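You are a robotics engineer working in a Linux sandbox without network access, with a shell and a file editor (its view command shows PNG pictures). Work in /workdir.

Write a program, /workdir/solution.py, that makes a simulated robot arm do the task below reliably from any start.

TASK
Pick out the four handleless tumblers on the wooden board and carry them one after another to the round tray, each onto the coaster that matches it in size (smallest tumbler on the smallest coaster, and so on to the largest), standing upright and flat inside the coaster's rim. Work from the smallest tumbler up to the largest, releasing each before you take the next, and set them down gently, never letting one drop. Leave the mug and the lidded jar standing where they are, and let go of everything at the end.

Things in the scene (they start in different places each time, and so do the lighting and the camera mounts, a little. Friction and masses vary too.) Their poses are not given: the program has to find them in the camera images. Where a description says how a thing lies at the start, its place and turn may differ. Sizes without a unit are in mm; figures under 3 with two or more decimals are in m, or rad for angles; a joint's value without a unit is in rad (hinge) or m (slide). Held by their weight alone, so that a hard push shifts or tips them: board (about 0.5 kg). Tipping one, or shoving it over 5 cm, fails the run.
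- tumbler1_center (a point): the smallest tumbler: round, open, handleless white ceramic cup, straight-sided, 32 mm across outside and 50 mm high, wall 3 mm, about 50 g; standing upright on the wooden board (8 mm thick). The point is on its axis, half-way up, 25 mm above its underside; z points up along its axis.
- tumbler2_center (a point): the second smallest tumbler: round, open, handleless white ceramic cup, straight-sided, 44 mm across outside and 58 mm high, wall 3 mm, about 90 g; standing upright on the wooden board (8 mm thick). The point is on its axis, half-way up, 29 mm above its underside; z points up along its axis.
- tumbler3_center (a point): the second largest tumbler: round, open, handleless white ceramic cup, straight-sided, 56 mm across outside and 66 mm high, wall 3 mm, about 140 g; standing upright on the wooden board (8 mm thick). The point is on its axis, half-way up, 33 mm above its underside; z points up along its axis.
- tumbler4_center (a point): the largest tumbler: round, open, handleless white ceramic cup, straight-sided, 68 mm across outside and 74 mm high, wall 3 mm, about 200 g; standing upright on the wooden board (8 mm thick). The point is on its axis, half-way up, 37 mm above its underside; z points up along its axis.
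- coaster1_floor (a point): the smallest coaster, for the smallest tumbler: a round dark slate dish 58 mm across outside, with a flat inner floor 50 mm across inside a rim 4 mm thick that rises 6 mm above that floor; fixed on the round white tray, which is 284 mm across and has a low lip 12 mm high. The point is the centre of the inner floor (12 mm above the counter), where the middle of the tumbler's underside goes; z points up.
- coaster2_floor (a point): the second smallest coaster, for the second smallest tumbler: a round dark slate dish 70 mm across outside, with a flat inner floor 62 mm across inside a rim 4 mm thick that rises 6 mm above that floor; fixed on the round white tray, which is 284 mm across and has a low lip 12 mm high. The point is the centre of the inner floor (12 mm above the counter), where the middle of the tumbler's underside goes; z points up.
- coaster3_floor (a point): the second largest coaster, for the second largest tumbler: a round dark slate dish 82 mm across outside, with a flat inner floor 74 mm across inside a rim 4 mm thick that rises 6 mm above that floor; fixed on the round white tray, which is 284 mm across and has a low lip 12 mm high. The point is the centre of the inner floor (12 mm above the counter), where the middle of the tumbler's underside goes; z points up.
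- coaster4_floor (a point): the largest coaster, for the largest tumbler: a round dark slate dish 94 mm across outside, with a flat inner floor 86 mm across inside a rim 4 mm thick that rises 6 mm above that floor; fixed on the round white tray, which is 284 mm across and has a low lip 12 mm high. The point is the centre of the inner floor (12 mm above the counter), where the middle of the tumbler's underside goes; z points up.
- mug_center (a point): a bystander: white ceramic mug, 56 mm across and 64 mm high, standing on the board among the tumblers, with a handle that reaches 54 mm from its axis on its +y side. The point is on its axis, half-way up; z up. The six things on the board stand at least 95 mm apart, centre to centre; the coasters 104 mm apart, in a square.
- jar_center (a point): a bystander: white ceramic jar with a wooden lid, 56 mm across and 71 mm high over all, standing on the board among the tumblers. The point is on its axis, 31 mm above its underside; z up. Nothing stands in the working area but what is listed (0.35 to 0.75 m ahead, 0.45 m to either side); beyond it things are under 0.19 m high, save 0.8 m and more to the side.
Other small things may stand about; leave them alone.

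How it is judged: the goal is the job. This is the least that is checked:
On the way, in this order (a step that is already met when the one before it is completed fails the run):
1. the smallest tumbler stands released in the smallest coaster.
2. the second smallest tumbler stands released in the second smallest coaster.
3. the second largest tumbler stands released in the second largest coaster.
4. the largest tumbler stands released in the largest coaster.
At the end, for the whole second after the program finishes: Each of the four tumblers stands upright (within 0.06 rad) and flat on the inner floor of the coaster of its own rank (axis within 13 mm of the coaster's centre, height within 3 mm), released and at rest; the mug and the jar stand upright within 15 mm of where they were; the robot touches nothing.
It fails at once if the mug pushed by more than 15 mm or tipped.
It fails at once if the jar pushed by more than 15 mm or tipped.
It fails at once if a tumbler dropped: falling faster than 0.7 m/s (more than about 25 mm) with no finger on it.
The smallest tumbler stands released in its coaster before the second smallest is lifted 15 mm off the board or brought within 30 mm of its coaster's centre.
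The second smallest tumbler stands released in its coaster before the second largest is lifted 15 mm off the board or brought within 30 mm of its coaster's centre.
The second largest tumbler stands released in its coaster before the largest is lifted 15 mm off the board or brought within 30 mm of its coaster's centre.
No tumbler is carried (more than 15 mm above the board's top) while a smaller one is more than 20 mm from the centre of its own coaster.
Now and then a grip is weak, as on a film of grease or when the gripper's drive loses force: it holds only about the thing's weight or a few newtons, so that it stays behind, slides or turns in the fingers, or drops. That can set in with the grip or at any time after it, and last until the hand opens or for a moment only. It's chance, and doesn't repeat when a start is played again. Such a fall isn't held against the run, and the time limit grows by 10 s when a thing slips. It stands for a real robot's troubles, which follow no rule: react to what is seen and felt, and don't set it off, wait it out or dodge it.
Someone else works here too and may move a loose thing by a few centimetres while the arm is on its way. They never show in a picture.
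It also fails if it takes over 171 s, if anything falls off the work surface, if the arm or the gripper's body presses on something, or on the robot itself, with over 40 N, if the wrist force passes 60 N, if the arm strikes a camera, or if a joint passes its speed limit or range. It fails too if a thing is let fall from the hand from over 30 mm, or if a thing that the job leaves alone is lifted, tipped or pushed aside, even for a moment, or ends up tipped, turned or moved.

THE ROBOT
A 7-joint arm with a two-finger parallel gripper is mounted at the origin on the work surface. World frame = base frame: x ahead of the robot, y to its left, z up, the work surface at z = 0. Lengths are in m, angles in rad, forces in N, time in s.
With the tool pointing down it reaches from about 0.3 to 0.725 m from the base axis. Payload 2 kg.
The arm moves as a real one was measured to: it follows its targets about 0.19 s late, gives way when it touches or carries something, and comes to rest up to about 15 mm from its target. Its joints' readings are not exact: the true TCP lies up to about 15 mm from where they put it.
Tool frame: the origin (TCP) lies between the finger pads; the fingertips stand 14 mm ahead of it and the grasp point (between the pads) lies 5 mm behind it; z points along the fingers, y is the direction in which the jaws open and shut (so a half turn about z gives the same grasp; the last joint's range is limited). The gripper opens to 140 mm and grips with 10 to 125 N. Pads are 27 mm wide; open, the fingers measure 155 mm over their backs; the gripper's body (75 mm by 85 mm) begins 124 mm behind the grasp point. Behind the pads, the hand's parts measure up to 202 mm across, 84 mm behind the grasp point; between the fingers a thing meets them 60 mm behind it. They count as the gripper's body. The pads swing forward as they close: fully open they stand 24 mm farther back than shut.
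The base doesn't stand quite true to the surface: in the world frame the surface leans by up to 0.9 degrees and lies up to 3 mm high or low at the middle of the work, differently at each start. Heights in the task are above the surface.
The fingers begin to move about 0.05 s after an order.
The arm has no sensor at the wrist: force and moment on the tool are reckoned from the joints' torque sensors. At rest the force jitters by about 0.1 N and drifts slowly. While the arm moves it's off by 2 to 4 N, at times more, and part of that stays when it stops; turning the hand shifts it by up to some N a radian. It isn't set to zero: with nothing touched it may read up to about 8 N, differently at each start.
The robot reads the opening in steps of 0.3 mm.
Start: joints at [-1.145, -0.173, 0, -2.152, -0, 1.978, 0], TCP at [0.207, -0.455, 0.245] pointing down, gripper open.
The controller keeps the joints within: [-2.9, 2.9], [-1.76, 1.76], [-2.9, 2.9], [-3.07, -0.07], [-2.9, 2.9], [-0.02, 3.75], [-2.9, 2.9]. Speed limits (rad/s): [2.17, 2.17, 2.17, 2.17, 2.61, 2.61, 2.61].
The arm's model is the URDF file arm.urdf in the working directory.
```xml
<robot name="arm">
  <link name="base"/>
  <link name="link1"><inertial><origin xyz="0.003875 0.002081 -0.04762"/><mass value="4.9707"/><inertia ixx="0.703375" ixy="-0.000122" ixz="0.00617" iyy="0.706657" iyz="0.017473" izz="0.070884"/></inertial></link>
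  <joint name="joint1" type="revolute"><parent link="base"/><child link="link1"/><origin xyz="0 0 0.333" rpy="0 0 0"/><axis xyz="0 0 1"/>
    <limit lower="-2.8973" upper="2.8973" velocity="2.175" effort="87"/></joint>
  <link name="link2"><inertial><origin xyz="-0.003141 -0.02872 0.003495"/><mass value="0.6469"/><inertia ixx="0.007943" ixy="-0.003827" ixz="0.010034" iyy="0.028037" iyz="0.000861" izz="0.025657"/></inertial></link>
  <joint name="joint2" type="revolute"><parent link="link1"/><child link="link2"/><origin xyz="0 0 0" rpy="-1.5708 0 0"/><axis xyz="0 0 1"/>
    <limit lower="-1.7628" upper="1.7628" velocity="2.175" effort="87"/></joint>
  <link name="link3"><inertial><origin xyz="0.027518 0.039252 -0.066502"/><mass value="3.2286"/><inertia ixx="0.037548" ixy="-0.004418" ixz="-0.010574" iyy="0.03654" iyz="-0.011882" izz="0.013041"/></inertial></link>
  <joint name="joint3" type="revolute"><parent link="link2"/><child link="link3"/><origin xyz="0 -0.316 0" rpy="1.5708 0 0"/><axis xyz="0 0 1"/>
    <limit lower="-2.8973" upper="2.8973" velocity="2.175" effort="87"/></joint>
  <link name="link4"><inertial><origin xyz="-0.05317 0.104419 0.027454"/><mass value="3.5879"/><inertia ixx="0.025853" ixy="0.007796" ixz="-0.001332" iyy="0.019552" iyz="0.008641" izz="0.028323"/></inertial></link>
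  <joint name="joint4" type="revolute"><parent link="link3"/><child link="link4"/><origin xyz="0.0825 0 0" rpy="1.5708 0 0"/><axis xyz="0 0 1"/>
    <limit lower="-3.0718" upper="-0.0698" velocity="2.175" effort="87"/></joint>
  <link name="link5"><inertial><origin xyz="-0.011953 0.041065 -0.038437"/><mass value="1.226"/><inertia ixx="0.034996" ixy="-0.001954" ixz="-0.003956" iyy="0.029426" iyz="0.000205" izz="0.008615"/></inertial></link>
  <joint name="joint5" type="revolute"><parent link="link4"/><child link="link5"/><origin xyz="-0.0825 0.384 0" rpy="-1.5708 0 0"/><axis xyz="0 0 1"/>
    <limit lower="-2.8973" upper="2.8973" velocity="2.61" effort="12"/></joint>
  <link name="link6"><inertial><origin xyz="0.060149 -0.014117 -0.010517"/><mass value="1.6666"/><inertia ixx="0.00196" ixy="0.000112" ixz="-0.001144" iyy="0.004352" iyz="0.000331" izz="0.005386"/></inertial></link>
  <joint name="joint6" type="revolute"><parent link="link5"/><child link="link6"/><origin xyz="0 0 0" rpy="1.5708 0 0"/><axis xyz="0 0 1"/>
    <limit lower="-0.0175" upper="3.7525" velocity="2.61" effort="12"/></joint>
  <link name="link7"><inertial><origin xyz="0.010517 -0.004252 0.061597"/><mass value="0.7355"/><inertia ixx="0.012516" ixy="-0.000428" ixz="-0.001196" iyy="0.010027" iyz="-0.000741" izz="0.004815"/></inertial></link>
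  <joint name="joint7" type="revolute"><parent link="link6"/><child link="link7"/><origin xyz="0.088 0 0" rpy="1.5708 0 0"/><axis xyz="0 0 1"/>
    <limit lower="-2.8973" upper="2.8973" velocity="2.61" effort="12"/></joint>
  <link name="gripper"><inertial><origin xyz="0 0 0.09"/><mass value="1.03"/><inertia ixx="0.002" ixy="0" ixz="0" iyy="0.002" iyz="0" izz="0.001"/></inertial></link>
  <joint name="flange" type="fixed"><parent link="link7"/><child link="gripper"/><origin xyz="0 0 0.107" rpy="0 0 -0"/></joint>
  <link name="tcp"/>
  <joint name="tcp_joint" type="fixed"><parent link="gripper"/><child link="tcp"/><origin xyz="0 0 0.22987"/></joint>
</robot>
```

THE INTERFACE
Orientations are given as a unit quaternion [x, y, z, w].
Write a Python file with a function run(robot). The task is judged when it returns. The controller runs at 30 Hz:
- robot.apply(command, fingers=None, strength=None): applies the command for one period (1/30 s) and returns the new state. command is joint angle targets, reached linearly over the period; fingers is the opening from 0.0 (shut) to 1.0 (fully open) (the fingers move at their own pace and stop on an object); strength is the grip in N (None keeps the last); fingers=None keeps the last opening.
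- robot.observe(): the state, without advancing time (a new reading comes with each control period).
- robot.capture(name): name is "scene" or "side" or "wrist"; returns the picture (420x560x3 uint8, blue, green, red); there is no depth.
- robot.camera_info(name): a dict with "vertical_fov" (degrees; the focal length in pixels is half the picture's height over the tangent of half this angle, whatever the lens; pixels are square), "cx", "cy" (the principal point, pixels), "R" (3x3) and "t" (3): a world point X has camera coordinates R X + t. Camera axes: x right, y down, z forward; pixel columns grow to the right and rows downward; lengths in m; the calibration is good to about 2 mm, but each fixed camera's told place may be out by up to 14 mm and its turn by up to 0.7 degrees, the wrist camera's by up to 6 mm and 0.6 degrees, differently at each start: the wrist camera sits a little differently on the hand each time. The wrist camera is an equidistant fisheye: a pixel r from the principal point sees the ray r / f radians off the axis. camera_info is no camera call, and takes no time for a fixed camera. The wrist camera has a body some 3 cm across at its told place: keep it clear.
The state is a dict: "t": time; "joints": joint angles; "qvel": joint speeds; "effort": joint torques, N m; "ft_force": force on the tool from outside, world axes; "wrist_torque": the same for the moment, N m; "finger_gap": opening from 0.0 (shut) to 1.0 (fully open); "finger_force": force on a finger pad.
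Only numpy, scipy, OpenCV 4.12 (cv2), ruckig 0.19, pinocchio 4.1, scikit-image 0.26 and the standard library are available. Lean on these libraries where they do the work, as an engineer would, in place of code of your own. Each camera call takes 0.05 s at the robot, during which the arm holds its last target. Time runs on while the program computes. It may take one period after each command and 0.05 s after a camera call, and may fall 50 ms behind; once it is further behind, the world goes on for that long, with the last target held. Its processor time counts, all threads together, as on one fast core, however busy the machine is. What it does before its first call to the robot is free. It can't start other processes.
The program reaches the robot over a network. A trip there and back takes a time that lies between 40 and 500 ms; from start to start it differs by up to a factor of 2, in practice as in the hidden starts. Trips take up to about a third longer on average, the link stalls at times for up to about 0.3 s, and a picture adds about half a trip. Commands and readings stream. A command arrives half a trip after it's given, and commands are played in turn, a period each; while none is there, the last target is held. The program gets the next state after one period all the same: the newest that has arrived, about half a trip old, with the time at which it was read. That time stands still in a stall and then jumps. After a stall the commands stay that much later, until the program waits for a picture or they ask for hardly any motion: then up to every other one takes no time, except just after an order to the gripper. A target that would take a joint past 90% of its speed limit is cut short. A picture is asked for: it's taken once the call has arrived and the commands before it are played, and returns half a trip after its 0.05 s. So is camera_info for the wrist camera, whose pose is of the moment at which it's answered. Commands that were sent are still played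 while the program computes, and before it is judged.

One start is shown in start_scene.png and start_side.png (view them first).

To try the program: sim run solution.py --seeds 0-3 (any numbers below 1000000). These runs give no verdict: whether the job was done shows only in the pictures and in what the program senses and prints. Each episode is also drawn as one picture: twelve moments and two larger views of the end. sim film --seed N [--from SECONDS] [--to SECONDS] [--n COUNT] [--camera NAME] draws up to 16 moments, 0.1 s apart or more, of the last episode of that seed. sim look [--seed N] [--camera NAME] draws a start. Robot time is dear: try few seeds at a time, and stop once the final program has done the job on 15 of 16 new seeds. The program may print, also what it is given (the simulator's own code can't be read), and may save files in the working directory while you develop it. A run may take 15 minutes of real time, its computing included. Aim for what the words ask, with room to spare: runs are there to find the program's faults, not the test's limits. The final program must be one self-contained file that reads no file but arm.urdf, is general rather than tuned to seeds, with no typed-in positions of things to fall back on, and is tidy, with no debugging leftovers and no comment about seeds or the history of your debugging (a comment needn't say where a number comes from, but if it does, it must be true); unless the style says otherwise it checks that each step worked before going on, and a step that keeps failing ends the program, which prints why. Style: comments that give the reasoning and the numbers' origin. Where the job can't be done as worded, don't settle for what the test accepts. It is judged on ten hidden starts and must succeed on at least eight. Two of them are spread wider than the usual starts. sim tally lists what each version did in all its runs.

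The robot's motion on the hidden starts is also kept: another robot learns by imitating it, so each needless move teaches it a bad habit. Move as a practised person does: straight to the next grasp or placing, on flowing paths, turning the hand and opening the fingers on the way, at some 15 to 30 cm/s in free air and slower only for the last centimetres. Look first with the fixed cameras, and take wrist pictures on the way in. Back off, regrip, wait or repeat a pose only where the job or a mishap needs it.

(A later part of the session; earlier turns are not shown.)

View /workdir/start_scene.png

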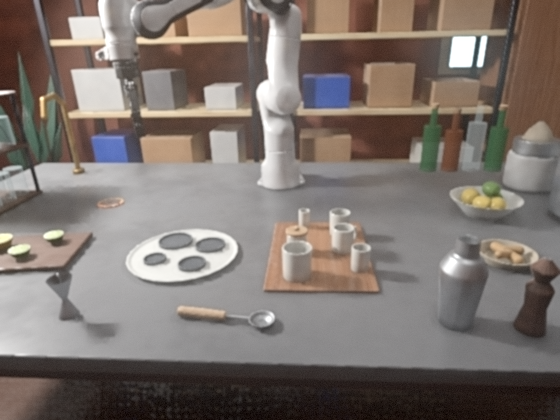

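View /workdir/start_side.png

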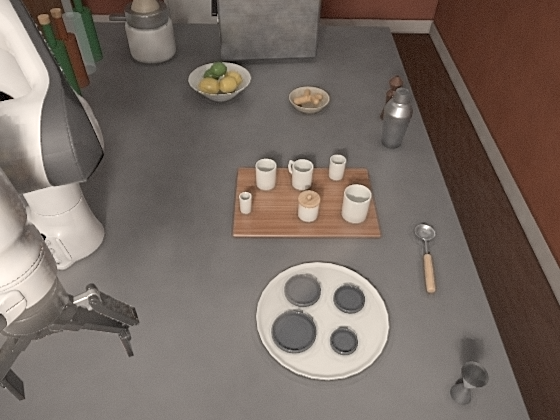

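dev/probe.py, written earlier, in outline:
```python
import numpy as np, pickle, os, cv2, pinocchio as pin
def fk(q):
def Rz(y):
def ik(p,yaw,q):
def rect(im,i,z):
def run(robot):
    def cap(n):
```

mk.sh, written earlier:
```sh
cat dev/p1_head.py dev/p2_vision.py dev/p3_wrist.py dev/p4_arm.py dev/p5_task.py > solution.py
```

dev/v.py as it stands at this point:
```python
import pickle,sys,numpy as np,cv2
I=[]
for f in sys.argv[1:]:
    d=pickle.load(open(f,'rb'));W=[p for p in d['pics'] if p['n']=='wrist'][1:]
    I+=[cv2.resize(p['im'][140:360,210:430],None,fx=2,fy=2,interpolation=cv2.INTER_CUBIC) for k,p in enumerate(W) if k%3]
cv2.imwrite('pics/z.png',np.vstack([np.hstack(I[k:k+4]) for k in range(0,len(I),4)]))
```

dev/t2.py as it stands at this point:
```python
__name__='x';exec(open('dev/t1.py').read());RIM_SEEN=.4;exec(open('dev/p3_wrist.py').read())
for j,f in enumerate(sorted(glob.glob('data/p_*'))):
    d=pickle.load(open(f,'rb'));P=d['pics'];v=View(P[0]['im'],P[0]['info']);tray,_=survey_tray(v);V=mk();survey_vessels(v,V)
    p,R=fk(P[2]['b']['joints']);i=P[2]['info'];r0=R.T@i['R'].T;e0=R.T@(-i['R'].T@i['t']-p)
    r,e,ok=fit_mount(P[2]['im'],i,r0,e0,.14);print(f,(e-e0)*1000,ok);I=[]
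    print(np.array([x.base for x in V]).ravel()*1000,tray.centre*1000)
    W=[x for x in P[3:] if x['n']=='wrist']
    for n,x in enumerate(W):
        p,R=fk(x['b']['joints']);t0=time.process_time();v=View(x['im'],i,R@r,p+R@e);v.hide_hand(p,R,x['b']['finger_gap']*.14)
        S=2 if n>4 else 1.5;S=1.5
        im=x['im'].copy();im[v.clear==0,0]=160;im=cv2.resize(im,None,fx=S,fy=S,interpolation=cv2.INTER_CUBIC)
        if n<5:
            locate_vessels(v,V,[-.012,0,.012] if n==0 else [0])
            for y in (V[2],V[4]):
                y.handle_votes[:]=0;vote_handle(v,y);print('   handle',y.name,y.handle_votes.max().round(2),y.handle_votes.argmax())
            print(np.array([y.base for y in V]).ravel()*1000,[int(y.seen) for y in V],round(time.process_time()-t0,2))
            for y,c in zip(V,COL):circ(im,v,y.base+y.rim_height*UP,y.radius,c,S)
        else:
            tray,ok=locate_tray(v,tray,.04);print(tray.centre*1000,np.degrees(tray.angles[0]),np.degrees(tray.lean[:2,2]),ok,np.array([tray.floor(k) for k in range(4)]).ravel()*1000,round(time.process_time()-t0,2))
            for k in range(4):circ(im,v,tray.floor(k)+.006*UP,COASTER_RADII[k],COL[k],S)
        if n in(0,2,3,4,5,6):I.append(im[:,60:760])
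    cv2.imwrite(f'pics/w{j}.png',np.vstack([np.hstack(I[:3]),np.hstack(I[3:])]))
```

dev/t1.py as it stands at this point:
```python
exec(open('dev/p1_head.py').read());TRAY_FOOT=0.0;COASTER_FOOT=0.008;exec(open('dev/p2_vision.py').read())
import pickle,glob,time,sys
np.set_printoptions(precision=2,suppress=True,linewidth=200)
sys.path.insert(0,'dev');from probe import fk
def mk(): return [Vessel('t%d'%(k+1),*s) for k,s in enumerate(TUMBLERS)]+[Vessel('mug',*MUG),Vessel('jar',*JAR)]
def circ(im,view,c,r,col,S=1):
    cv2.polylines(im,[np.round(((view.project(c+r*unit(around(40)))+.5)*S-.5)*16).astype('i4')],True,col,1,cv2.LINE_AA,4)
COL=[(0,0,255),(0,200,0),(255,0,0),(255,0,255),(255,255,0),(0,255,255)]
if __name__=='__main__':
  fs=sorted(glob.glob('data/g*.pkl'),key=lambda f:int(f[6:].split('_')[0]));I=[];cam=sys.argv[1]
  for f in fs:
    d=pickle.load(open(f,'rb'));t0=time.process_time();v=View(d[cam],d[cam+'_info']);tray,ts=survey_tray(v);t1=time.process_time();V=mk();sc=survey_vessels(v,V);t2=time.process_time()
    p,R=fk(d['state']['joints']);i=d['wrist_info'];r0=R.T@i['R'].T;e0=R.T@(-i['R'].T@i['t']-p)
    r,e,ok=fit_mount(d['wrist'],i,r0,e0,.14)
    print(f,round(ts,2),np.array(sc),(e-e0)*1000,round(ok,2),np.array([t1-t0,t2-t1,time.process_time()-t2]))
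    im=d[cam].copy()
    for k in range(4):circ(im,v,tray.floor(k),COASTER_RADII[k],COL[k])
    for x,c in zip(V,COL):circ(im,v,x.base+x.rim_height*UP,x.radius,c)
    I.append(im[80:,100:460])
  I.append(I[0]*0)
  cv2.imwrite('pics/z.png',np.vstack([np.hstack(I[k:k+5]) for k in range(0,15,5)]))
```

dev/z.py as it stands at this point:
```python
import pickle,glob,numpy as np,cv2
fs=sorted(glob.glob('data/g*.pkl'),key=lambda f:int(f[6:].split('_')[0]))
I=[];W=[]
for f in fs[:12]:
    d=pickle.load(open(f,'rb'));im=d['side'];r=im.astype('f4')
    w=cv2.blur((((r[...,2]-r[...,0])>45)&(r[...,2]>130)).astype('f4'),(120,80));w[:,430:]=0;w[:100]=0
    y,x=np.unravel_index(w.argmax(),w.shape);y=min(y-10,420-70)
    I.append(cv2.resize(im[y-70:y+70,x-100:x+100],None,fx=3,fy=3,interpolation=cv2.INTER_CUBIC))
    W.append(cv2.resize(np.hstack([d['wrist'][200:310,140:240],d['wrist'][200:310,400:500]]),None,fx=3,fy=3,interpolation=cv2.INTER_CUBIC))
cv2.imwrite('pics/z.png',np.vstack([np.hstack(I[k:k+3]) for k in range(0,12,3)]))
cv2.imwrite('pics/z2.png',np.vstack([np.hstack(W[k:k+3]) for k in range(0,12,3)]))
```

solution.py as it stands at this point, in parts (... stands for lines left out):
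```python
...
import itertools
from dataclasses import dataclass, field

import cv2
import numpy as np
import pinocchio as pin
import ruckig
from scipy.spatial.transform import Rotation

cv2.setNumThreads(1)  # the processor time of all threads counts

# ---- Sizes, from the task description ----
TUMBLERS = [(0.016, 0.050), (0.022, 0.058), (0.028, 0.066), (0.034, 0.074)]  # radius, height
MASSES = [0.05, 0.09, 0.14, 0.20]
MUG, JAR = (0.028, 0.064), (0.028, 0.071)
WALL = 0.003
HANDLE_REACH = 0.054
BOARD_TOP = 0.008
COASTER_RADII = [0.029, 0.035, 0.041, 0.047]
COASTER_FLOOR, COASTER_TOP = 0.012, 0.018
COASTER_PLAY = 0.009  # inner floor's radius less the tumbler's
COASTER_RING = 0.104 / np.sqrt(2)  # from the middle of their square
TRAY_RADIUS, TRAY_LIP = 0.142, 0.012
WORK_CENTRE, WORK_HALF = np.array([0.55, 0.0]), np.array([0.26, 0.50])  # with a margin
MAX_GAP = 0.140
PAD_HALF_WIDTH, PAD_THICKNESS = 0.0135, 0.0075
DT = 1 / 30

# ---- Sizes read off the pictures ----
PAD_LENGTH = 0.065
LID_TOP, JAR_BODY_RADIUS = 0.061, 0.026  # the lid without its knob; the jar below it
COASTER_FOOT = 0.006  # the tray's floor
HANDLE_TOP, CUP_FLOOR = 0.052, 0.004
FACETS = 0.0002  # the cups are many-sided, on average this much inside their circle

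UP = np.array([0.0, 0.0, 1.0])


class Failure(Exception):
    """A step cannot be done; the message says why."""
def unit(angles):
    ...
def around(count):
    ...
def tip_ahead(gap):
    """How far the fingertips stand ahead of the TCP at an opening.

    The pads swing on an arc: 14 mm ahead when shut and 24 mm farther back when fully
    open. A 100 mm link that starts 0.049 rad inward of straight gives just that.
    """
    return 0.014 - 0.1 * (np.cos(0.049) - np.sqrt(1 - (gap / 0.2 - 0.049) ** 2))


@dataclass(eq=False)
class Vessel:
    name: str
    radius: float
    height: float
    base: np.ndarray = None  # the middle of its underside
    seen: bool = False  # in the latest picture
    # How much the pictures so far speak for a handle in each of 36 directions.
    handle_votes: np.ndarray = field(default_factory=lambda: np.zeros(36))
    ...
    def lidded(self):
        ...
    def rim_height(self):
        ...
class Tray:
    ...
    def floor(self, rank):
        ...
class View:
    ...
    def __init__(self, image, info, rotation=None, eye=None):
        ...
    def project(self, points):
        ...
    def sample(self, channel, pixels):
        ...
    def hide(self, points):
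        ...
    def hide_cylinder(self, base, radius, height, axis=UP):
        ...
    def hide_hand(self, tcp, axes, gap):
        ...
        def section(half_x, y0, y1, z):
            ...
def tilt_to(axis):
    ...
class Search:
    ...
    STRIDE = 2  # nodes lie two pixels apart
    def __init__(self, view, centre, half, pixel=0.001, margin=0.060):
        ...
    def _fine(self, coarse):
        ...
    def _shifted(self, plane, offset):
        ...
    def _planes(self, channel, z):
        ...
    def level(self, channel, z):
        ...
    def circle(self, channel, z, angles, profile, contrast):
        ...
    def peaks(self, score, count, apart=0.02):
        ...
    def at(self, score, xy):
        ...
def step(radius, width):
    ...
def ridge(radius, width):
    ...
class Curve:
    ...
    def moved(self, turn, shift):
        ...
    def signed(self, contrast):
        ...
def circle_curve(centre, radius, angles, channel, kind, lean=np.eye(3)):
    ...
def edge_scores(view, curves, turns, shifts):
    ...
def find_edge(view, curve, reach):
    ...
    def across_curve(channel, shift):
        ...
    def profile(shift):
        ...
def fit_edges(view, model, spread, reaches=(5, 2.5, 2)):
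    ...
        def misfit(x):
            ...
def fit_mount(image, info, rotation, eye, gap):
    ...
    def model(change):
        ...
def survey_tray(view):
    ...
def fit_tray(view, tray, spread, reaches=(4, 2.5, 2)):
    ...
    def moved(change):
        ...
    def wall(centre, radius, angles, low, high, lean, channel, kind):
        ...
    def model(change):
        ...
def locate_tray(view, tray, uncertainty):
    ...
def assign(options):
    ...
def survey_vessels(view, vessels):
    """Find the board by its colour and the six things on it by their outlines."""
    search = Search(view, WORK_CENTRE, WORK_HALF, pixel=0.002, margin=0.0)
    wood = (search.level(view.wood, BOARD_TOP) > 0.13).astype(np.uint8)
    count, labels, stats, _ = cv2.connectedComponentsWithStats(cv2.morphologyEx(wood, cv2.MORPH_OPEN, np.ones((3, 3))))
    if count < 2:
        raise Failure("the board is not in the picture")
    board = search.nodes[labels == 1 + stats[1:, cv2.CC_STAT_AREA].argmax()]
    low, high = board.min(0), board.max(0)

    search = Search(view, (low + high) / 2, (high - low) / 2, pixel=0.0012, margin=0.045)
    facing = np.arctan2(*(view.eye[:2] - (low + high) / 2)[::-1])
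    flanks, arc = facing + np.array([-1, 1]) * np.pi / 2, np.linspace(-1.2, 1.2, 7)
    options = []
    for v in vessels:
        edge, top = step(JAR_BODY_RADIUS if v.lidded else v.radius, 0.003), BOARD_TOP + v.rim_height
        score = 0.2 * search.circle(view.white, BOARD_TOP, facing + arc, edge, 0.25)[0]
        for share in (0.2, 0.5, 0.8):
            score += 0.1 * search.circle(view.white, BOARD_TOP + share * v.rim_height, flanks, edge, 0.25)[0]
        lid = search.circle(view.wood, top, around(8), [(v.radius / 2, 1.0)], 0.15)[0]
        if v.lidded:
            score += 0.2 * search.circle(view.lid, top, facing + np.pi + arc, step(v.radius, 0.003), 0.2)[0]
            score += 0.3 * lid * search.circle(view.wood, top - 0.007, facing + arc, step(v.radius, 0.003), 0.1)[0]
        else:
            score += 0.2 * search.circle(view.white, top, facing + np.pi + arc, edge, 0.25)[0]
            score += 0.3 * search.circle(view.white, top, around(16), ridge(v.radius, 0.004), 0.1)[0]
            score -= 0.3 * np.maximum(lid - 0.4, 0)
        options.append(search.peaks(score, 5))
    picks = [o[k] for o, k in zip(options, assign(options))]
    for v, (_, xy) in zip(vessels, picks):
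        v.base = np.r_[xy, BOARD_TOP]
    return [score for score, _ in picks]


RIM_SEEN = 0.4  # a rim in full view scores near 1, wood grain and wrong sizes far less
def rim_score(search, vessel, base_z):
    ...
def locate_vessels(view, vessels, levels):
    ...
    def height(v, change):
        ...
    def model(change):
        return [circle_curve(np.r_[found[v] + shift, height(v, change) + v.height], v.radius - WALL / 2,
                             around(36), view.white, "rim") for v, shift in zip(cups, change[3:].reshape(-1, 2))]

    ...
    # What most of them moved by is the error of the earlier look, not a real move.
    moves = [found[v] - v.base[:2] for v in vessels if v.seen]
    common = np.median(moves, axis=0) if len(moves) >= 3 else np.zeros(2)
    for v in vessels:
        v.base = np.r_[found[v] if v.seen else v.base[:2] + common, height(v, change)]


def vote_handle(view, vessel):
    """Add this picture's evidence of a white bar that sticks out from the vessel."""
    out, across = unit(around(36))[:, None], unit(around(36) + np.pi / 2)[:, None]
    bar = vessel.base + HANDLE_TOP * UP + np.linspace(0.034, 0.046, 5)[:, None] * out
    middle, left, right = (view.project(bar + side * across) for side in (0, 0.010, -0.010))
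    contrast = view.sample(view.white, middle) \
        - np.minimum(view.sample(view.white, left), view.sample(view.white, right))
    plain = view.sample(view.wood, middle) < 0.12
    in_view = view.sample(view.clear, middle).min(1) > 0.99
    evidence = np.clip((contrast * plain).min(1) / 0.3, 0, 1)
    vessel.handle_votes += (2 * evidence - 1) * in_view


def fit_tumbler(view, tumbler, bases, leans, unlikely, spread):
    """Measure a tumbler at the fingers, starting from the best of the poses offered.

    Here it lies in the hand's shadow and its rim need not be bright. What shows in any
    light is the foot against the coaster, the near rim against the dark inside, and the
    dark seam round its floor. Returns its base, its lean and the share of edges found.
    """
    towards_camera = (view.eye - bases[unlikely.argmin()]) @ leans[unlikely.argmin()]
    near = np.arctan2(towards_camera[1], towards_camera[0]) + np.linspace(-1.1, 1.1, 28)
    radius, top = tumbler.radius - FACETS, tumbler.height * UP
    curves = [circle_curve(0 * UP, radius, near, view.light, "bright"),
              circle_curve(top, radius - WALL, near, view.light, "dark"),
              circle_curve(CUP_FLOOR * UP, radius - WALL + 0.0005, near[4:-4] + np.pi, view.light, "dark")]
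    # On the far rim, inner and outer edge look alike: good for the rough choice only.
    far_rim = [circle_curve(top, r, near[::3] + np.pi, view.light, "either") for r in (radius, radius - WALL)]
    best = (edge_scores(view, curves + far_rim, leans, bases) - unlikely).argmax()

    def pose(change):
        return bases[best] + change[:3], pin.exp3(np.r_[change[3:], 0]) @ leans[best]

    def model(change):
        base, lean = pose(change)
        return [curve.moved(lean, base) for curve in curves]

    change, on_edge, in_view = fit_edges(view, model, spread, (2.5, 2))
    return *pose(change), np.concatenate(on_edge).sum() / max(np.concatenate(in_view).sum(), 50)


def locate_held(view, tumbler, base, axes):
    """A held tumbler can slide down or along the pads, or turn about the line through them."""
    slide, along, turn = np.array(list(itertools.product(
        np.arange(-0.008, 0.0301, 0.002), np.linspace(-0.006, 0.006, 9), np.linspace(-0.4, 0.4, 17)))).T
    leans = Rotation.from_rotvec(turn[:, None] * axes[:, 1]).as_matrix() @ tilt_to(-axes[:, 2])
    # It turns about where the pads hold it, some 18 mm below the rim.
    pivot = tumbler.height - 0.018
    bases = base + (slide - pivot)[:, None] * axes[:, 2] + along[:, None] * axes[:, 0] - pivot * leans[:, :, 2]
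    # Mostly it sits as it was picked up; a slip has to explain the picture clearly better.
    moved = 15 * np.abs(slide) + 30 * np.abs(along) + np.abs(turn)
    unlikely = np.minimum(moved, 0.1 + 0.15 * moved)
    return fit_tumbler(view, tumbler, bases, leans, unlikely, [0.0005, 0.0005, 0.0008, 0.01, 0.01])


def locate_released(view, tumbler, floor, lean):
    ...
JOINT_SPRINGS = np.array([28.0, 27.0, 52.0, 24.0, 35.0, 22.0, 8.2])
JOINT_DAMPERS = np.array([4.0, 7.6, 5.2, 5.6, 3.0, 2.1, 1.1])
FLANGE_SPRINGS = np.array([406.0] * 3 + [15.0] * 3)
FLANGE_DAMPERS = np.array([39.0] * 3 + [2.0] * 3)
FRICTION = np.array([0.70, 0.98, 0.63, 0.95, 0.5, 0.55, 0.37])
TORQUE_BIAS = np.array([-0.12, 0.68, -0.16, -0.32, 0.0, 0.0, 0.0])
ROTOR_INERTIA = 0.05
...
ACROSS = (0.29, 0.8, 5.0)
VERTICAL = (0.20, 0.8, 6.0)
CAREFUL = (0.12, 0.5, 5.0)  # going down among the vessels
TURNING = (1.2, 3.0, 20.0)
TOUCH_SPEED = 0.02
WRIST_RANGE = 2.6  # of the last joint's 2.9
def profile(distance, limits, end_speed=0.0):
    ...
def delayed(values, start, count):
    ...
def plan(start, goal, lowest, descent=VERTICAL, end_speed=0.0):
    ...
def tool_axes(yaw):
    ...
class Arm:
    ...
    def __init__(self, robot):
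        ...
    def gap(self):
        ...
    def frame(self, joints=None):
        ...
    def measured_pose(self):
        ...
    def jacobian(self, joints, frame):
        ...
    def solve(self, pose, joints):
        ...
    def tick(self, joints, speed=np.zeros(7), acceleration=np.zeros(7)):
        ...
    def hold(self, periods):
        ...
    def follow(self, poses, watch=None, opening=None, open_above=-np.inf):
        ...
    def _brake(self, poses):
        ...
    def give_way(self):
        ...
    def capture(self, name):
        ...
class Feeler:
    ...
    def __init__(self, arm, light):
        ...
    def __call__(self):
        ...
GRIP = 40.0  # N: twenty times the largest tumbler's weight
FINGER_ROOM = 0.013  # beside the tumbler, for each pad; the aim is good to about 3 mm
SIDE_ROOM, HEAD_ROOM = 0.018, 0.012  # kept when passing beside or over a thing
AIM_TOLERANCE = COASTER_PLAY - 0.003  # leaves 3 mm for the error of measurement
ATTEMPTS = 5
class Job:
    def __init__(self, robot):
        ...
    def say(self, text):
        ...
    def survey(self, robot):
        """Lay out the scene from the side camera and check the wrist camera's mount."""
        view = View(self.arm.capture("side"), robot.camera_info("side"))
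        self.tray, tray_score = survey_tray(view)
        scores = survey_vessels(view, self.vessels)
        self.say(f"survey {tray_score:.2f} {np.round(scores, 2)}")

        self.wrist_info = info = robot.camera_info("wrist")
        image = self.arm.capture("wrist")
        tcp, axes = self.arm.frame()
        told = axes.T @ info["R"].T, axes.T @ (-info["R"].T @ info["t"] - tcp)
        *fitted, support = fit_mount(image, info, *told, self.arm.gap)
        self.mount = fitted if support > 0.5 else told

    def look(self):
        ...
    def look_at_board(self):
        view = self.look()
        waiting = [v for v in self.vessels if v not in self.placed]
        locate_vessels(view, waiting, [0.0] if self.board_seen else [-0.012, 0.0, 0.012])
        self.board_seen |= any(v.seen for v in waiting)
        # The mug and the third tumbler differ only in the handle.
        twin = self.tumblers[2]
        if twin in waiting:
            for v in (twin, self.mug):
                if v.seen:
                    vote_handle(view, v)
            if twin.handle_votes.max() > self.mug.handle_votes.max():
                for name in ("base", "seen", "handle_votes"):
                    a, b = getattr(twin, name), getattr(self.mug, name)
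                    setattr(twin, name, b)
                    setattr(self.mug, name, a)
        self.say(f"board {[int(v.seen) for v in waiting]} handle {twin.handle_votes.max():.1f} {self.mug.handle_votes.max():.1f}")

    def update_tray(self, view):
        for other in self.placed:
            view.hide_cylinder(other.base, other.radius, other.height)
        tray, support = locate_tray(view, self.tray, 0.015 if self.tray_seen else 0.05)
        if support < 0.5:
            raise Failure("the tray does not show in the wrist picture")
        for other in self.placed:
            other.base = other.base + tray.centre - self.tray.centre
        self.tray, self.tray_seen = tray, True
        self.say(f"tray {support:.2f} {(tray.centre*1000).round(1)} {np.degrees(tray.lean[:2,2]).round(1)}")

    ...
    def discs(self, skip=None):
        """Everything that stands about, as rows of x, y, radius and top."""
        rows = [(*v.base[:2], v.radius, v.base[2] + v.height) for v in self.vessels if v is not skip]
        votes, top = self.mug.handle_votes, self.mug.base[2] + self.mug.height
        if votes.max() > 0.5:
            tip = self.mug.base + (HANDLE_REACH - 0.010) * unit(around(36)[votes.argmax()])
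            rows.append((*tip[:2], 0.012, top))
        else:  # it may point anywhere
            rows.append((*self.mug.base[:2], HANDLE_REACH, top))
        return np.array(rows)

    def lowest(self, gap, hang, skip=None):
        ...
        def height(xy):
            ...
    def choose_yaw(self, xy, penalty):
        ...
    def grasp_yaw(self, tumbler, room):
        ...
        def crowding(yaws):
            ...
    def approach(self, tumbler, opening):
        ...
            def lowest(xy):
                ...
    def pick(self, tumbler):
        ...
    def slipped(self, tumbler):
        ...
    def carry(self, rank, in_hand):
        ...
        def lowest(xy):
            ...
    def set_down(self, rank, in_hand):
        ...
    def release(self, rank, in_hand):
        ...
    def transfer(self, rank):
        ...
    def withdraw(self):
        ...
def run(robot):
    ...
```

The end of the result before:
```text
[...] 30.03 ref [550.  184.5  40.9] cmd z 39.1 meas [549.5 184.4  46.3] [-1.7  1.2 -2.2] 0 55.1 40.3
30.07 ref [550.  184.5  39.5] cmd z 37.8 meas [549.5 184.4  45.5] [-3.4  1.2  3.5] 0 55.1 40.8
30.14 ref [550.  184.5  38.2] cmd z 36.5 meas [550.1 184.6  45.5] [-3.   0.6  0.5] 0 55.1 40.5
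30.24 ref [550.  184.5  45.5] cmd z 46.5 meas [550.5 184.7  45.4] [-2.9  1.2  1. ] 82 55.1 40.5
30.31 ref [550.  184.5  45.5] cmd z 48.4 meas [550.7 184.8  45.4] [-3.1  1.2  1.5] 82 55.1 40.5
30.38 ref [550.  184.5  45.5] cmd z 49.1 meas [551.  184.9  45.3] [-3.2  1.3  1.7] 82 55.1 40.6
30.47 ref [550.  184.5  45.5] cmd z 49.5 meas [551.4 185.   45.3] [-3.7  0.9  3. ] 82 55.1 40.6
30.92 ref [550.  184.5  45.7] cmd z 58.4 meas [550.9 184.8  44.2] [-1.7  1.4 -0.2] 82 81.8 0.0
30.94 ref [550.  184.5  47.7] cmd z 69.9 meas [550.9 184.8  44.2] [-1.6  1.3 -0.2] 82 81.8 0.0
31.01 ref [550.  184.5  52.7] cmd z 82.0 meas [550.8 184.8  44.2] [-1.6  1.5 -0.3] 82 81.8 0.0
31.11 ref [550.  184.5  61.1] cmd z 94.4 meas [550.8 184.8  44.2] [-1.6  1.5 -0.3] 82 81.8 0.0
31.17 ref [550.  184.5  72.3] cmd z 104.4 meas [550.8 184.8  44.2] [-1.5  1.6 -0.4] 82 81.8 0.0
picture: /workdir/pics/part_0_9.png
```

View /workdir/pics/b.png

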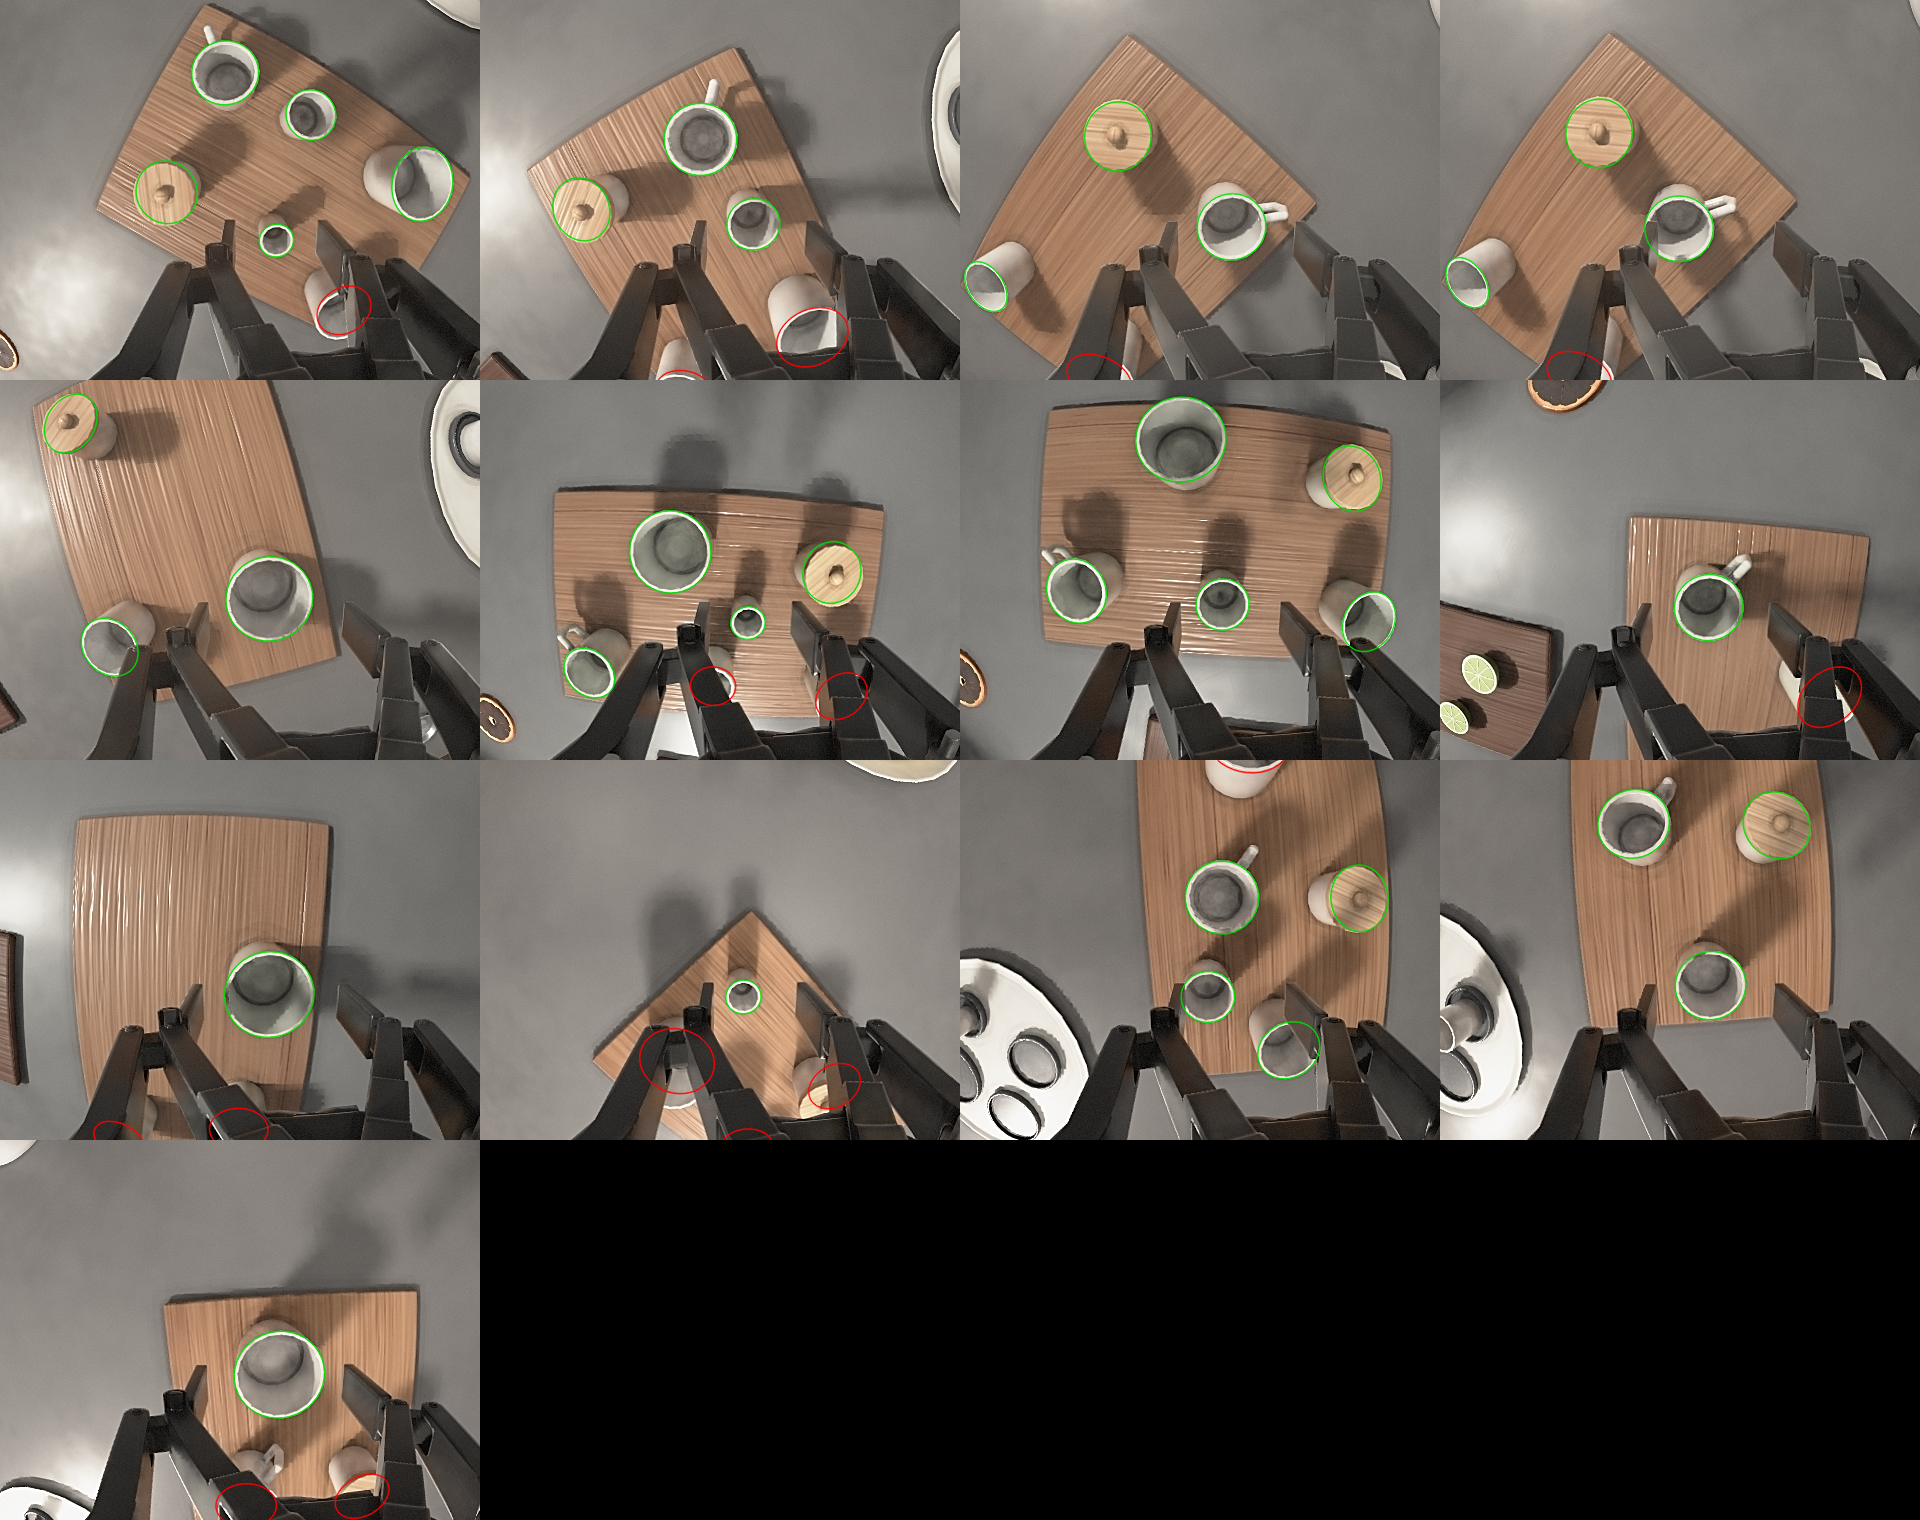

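```bash
cd /workdir; cat > dev/t4.py <<'E'
import sys,types,pickle,glob,numpy as np,cv2
exec(open('solution.py').read())
def mk(): return [Vessel('t%d'%(k+1),*s) for k,s in enumerate(TUMBLERS)]+[Vessel('mug',*MUG),Vessel('jar',*JAR)]
I=[]
for f,k,ang in(('data/g0_74167.pkl',4,168),('data/g7_27170.pkl',4,150),('data/g1_84199.pkl',4,150)):
    d=pickle.load(open(f,'rb'));v=View(d['side'],d['side_info']);V=mk();survey_vessels(v,V);b=V[k].base;S=12
    im=cv2.resize(d['side'],None,fx=S,fy=S,interpolation=cv2.INTER_CUBIC)
    P=np.array([(28,50),(42,50),(50,42),(50,22),(42,14),(28,14)])/1000
    for a,c in((ang,(0,0,255)),):
        cv2.polylines(im,[((v.project(b+P[:,:1]*unit(np.radians(a))+P[:,1:]*UP)+.5)*S).astype('i4')],False,c)
    cv2.polylines(im,[((v.project(b+.028*unit(around(30))+.064*UP)+.5)*S).astype('i4')],True,(0,255,0))
    I.append(cv2.getRectSubPix(im,(600,600),tuple(v.project(b+.03*UP)*S)))
cv2.imwrite('pics/z.png',np.hstack(I))
E
python dev/t4.py
```

View /workdir/pics/z.png

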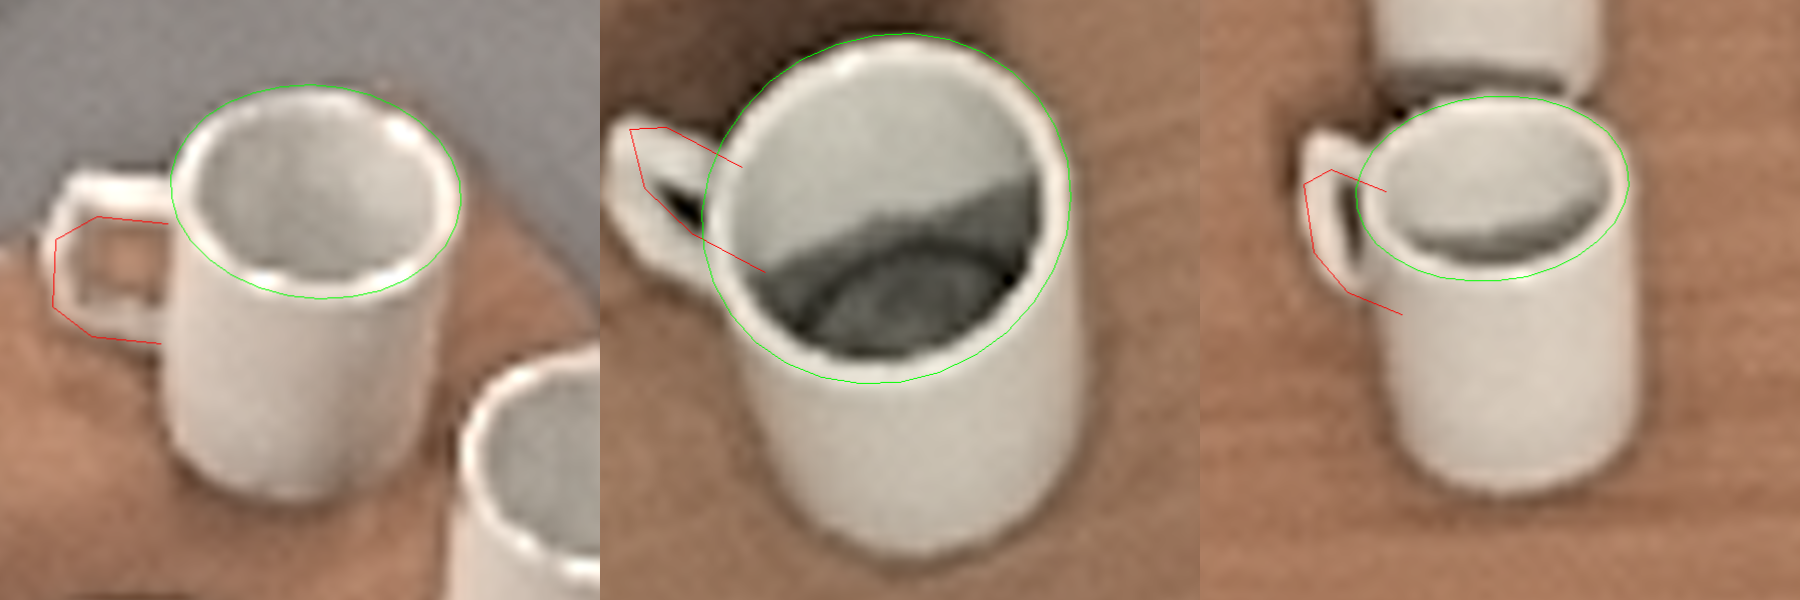

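```bash
cd /workdir; python - <<'E'
s=open('dev/p3_wrist.py').read()
a=s.index("def vote_handle");b=s.index("def fit_tumbler")
s=s[:a]+'''def handle_evidence(view, vessel):
    """For each direction, from -1 (plainly no handle) through 0 (hidden) to 1 (a handle).

    A handle is a narrow white thing outside all the bodies, which must have been hidden.
    """
    pixels = view.project(vessel.base + HANDLE_LINE[:, :1] * unit(HANDLE_DIRECTIONS)[:, None] + HANDLE_LINE[:, 1:] * UP)
    per_mm = view.focal / np.linalg.norm(vessel.base - view.eye) / 1000

    def opened(image, mm):
        return cv2.morphologyEx(image, cv2.MORPH_OPEN, np.ones((int(mm * per_mm / 2) * 2 + 1,) * 2, np.uint8))

    # Brighter than the background, which is what remains without things under 24 mm wide;
    # but wider than 3 mm, which the glints on the wood grain are not.
    raised = view.sample(opened(view.white, 3) - opened(view.white, 24), pixels)
    white = np.clip((raised - 0.1) / 0.15, 0, 1) * (view.sample(view.wood, pixels) < 0.16)
    in_view = view.sample(view.clear, pixels) > 0.99
    evidence = ((2 * white - 1) * in_view).sum(1) / np.maximum(in_view.sum(1), 4)
    # Pictures disagree a little on the direction, so a find also counts for its neighbours.
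    return np.where(maximum_filter1d(evidence, 5, mode="wrap") > 0.3, maximum_filter1d(evidence, 5, mode="wrap"), evidence)


'''+s[b:]
s=s.replace("v.radius - WALL / 2,","v.radius - FACETS - WALL / 2,")
s=s.replace("np.arange(-0.008, 0.0301, 0.002)","np.r_[-0.007, 0, np.arange(0.007, 0.032, 0.003)]").replace("[0.0005, 0.0005, 0.0008, 0.01, 0.01]","[0.0005, 0.0005, 0.0002, 0.01, 0.01]")
open('dev/p3_wrist.py','w').write(s)
s=open('dev/p1_head.py').read()
s=s.replace("HANDLE_TOP, CUP_FLOOR = 0.052, 0.004\n","""CUP_FLOOR = 0.004
# The middle of the mug's handle, as (distance from the axis, height).
HANDLE_LINE = np.array([(34, 55), (38, 55), (42, 55), (46, 52), (49, 45), (50, 38), (47, 27), (42, 20)]) / 1000
HANDLE_DIRECTIONS = np.radians(np.arange(0, 360, 4))
""").replace("in each of 36 directions","in each direction").replace("np.zeros(36)","np.zeros(len(HANDLE_DIRECTIONS))").replace("from scipy.spatial","from scipy.ndimage import maximum_filter1d\nfrom scipy.spatial")
open('dev/p1_head.py','w').write(s)
s=open('dev/p5_task.py').read()
a=s.index("        # The mug and the third");b=s.index("    def update_tray")
s=s[:a]+'''        self.tell_mug_from_tumbler(view, 1.0)
        self.say(f"board {[int(v.seen) for v in waiting]}")

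    def tell_mug_from_tumbler(self, view, weight):
        """The mug and the third tumbler differ only in the handle."""
        twin, mug = self.tumblers[2], self.mug
        if twin in self.placed:
            return
        for v in self.vessels:
            view.hide_cylinder(v.base, v.radius, v.height)
        for v in (twin, mug):
            if v.seen:
                e = handle_evidence(view, v); self.say(f"   handle {v.name} {v.base[:2].round(2)} {e.max():.2f} {e.argmax()*4}")
                v.handle_votes += weight * handle_evidence(view, v)
        if twin.handle_votes.max() > mug.handle_votes.max():
            twin.base, mug.base = mug.base, twin.base
            twin.seen, mug.seen = mug.seen, twin.seen
            twin.handle_votes, mug.handle_votes = mug.handle_votes, twin.handle_votes

'''+s[b:]
s=s.replace("around(36)[votes.argmax()]","HANDLE_DIRECTIONS[votes.argmax()]")
s=s.replace('''        self.say(f"survey {tray''','''        self.tell_mug_from_tumbler(view, 0.4)
        self.say(f"survey {tray''')
open('dev/p5_task.py','w').write(s)
s=open('dev/p2_vision.py').read()
s=s.replace("        v.base = np.r_[xy, BOARD_TOP]","        v.base, v.seen = np.r_[xy, BOARD_TOP], True")
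open('dev/p2_vision.py','w').write(s)
E
sh dev/mk.sh
cat > dev/t5.py <<'E'
import sys,types,pickle,glob,numpy as np,cv2,time
sys.path.insert(0,'dev');from probe import fk
exec(open('solution.py').read())
def mk(): return [Vessel('t%d'%(k+1),*s) for k,s in enumerate(TUMBLERS)]+[Vessel('mug',*MUG),Vessel('jar',*JAR)]
I=[]
def ev(v,V,im):
    for x in V:v.hide_cylinder(x.base,x.radius,x.height)
    for x in V:
        if x.name in('t3','mug') and x.seen:
            e=handle_evidence(v,x);w=int(.13*v.focal/np.linalg.norm(x.base-v.eye))
            c=cv2.resize(cv2.getRectSubPix(im,(w,w),tuple(v.project(x.base+.045*UP))),(130,130))
            cv2.putText(c,'%.2f'%e.max(),(2,14),0,.5,(0,0,255) if e.max()>.3 else (255,0,0),2);I.append(c)
for f in sorted(glob.glob('data/g*.pkl')):
    d=pickle.load(open(f,'rb'));v=View(d['side'],d['side_info']);V=mk();survey_vessels(v,V);ev(v,V,d['side'])
for f in sorted(glob.glob('data/r_*.pkl')):
    d=pickle.load(open(f,'rb'));P=d['pics'];v=View(P[0]['im'],d['info']['side']);V=mk();survey_vessels(v,V)
    p,R=fk(P[1]['b']['joints']);i=d['info']['wrist'];r,e,ok=fit_mount(P[1]['im'],i,R.T@i['R'].T,R.T@(-i['R'].T@i['t']-p),.14);n=0
    for x in P[2:]:
        p,R=fk(x['b']['joints'])
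        if x['n']!='wrist' or p[2]<.1 or x['b']['finger_force']>1 or n>2:continue
        v=View(x['im'],i,R@r,p+R@e);v.hide_hand(p,R,x['b']['finger_gap']*.14);locate_vessels(v,V[n:],[0] if n else [-.012,0,.012]);ev(v,V[n:],x['im']);n+=1
while len(I)%14:I.append(I[0]*0)
cv2.imwrite('pics/z.png',np.vstack([np.hstack(I[k:k+14]) for k in range(0,len(I),14)]))
E
OMP_NUM_THREADS=1 python dev/t5.py
```

View /workdir/pics/z.png

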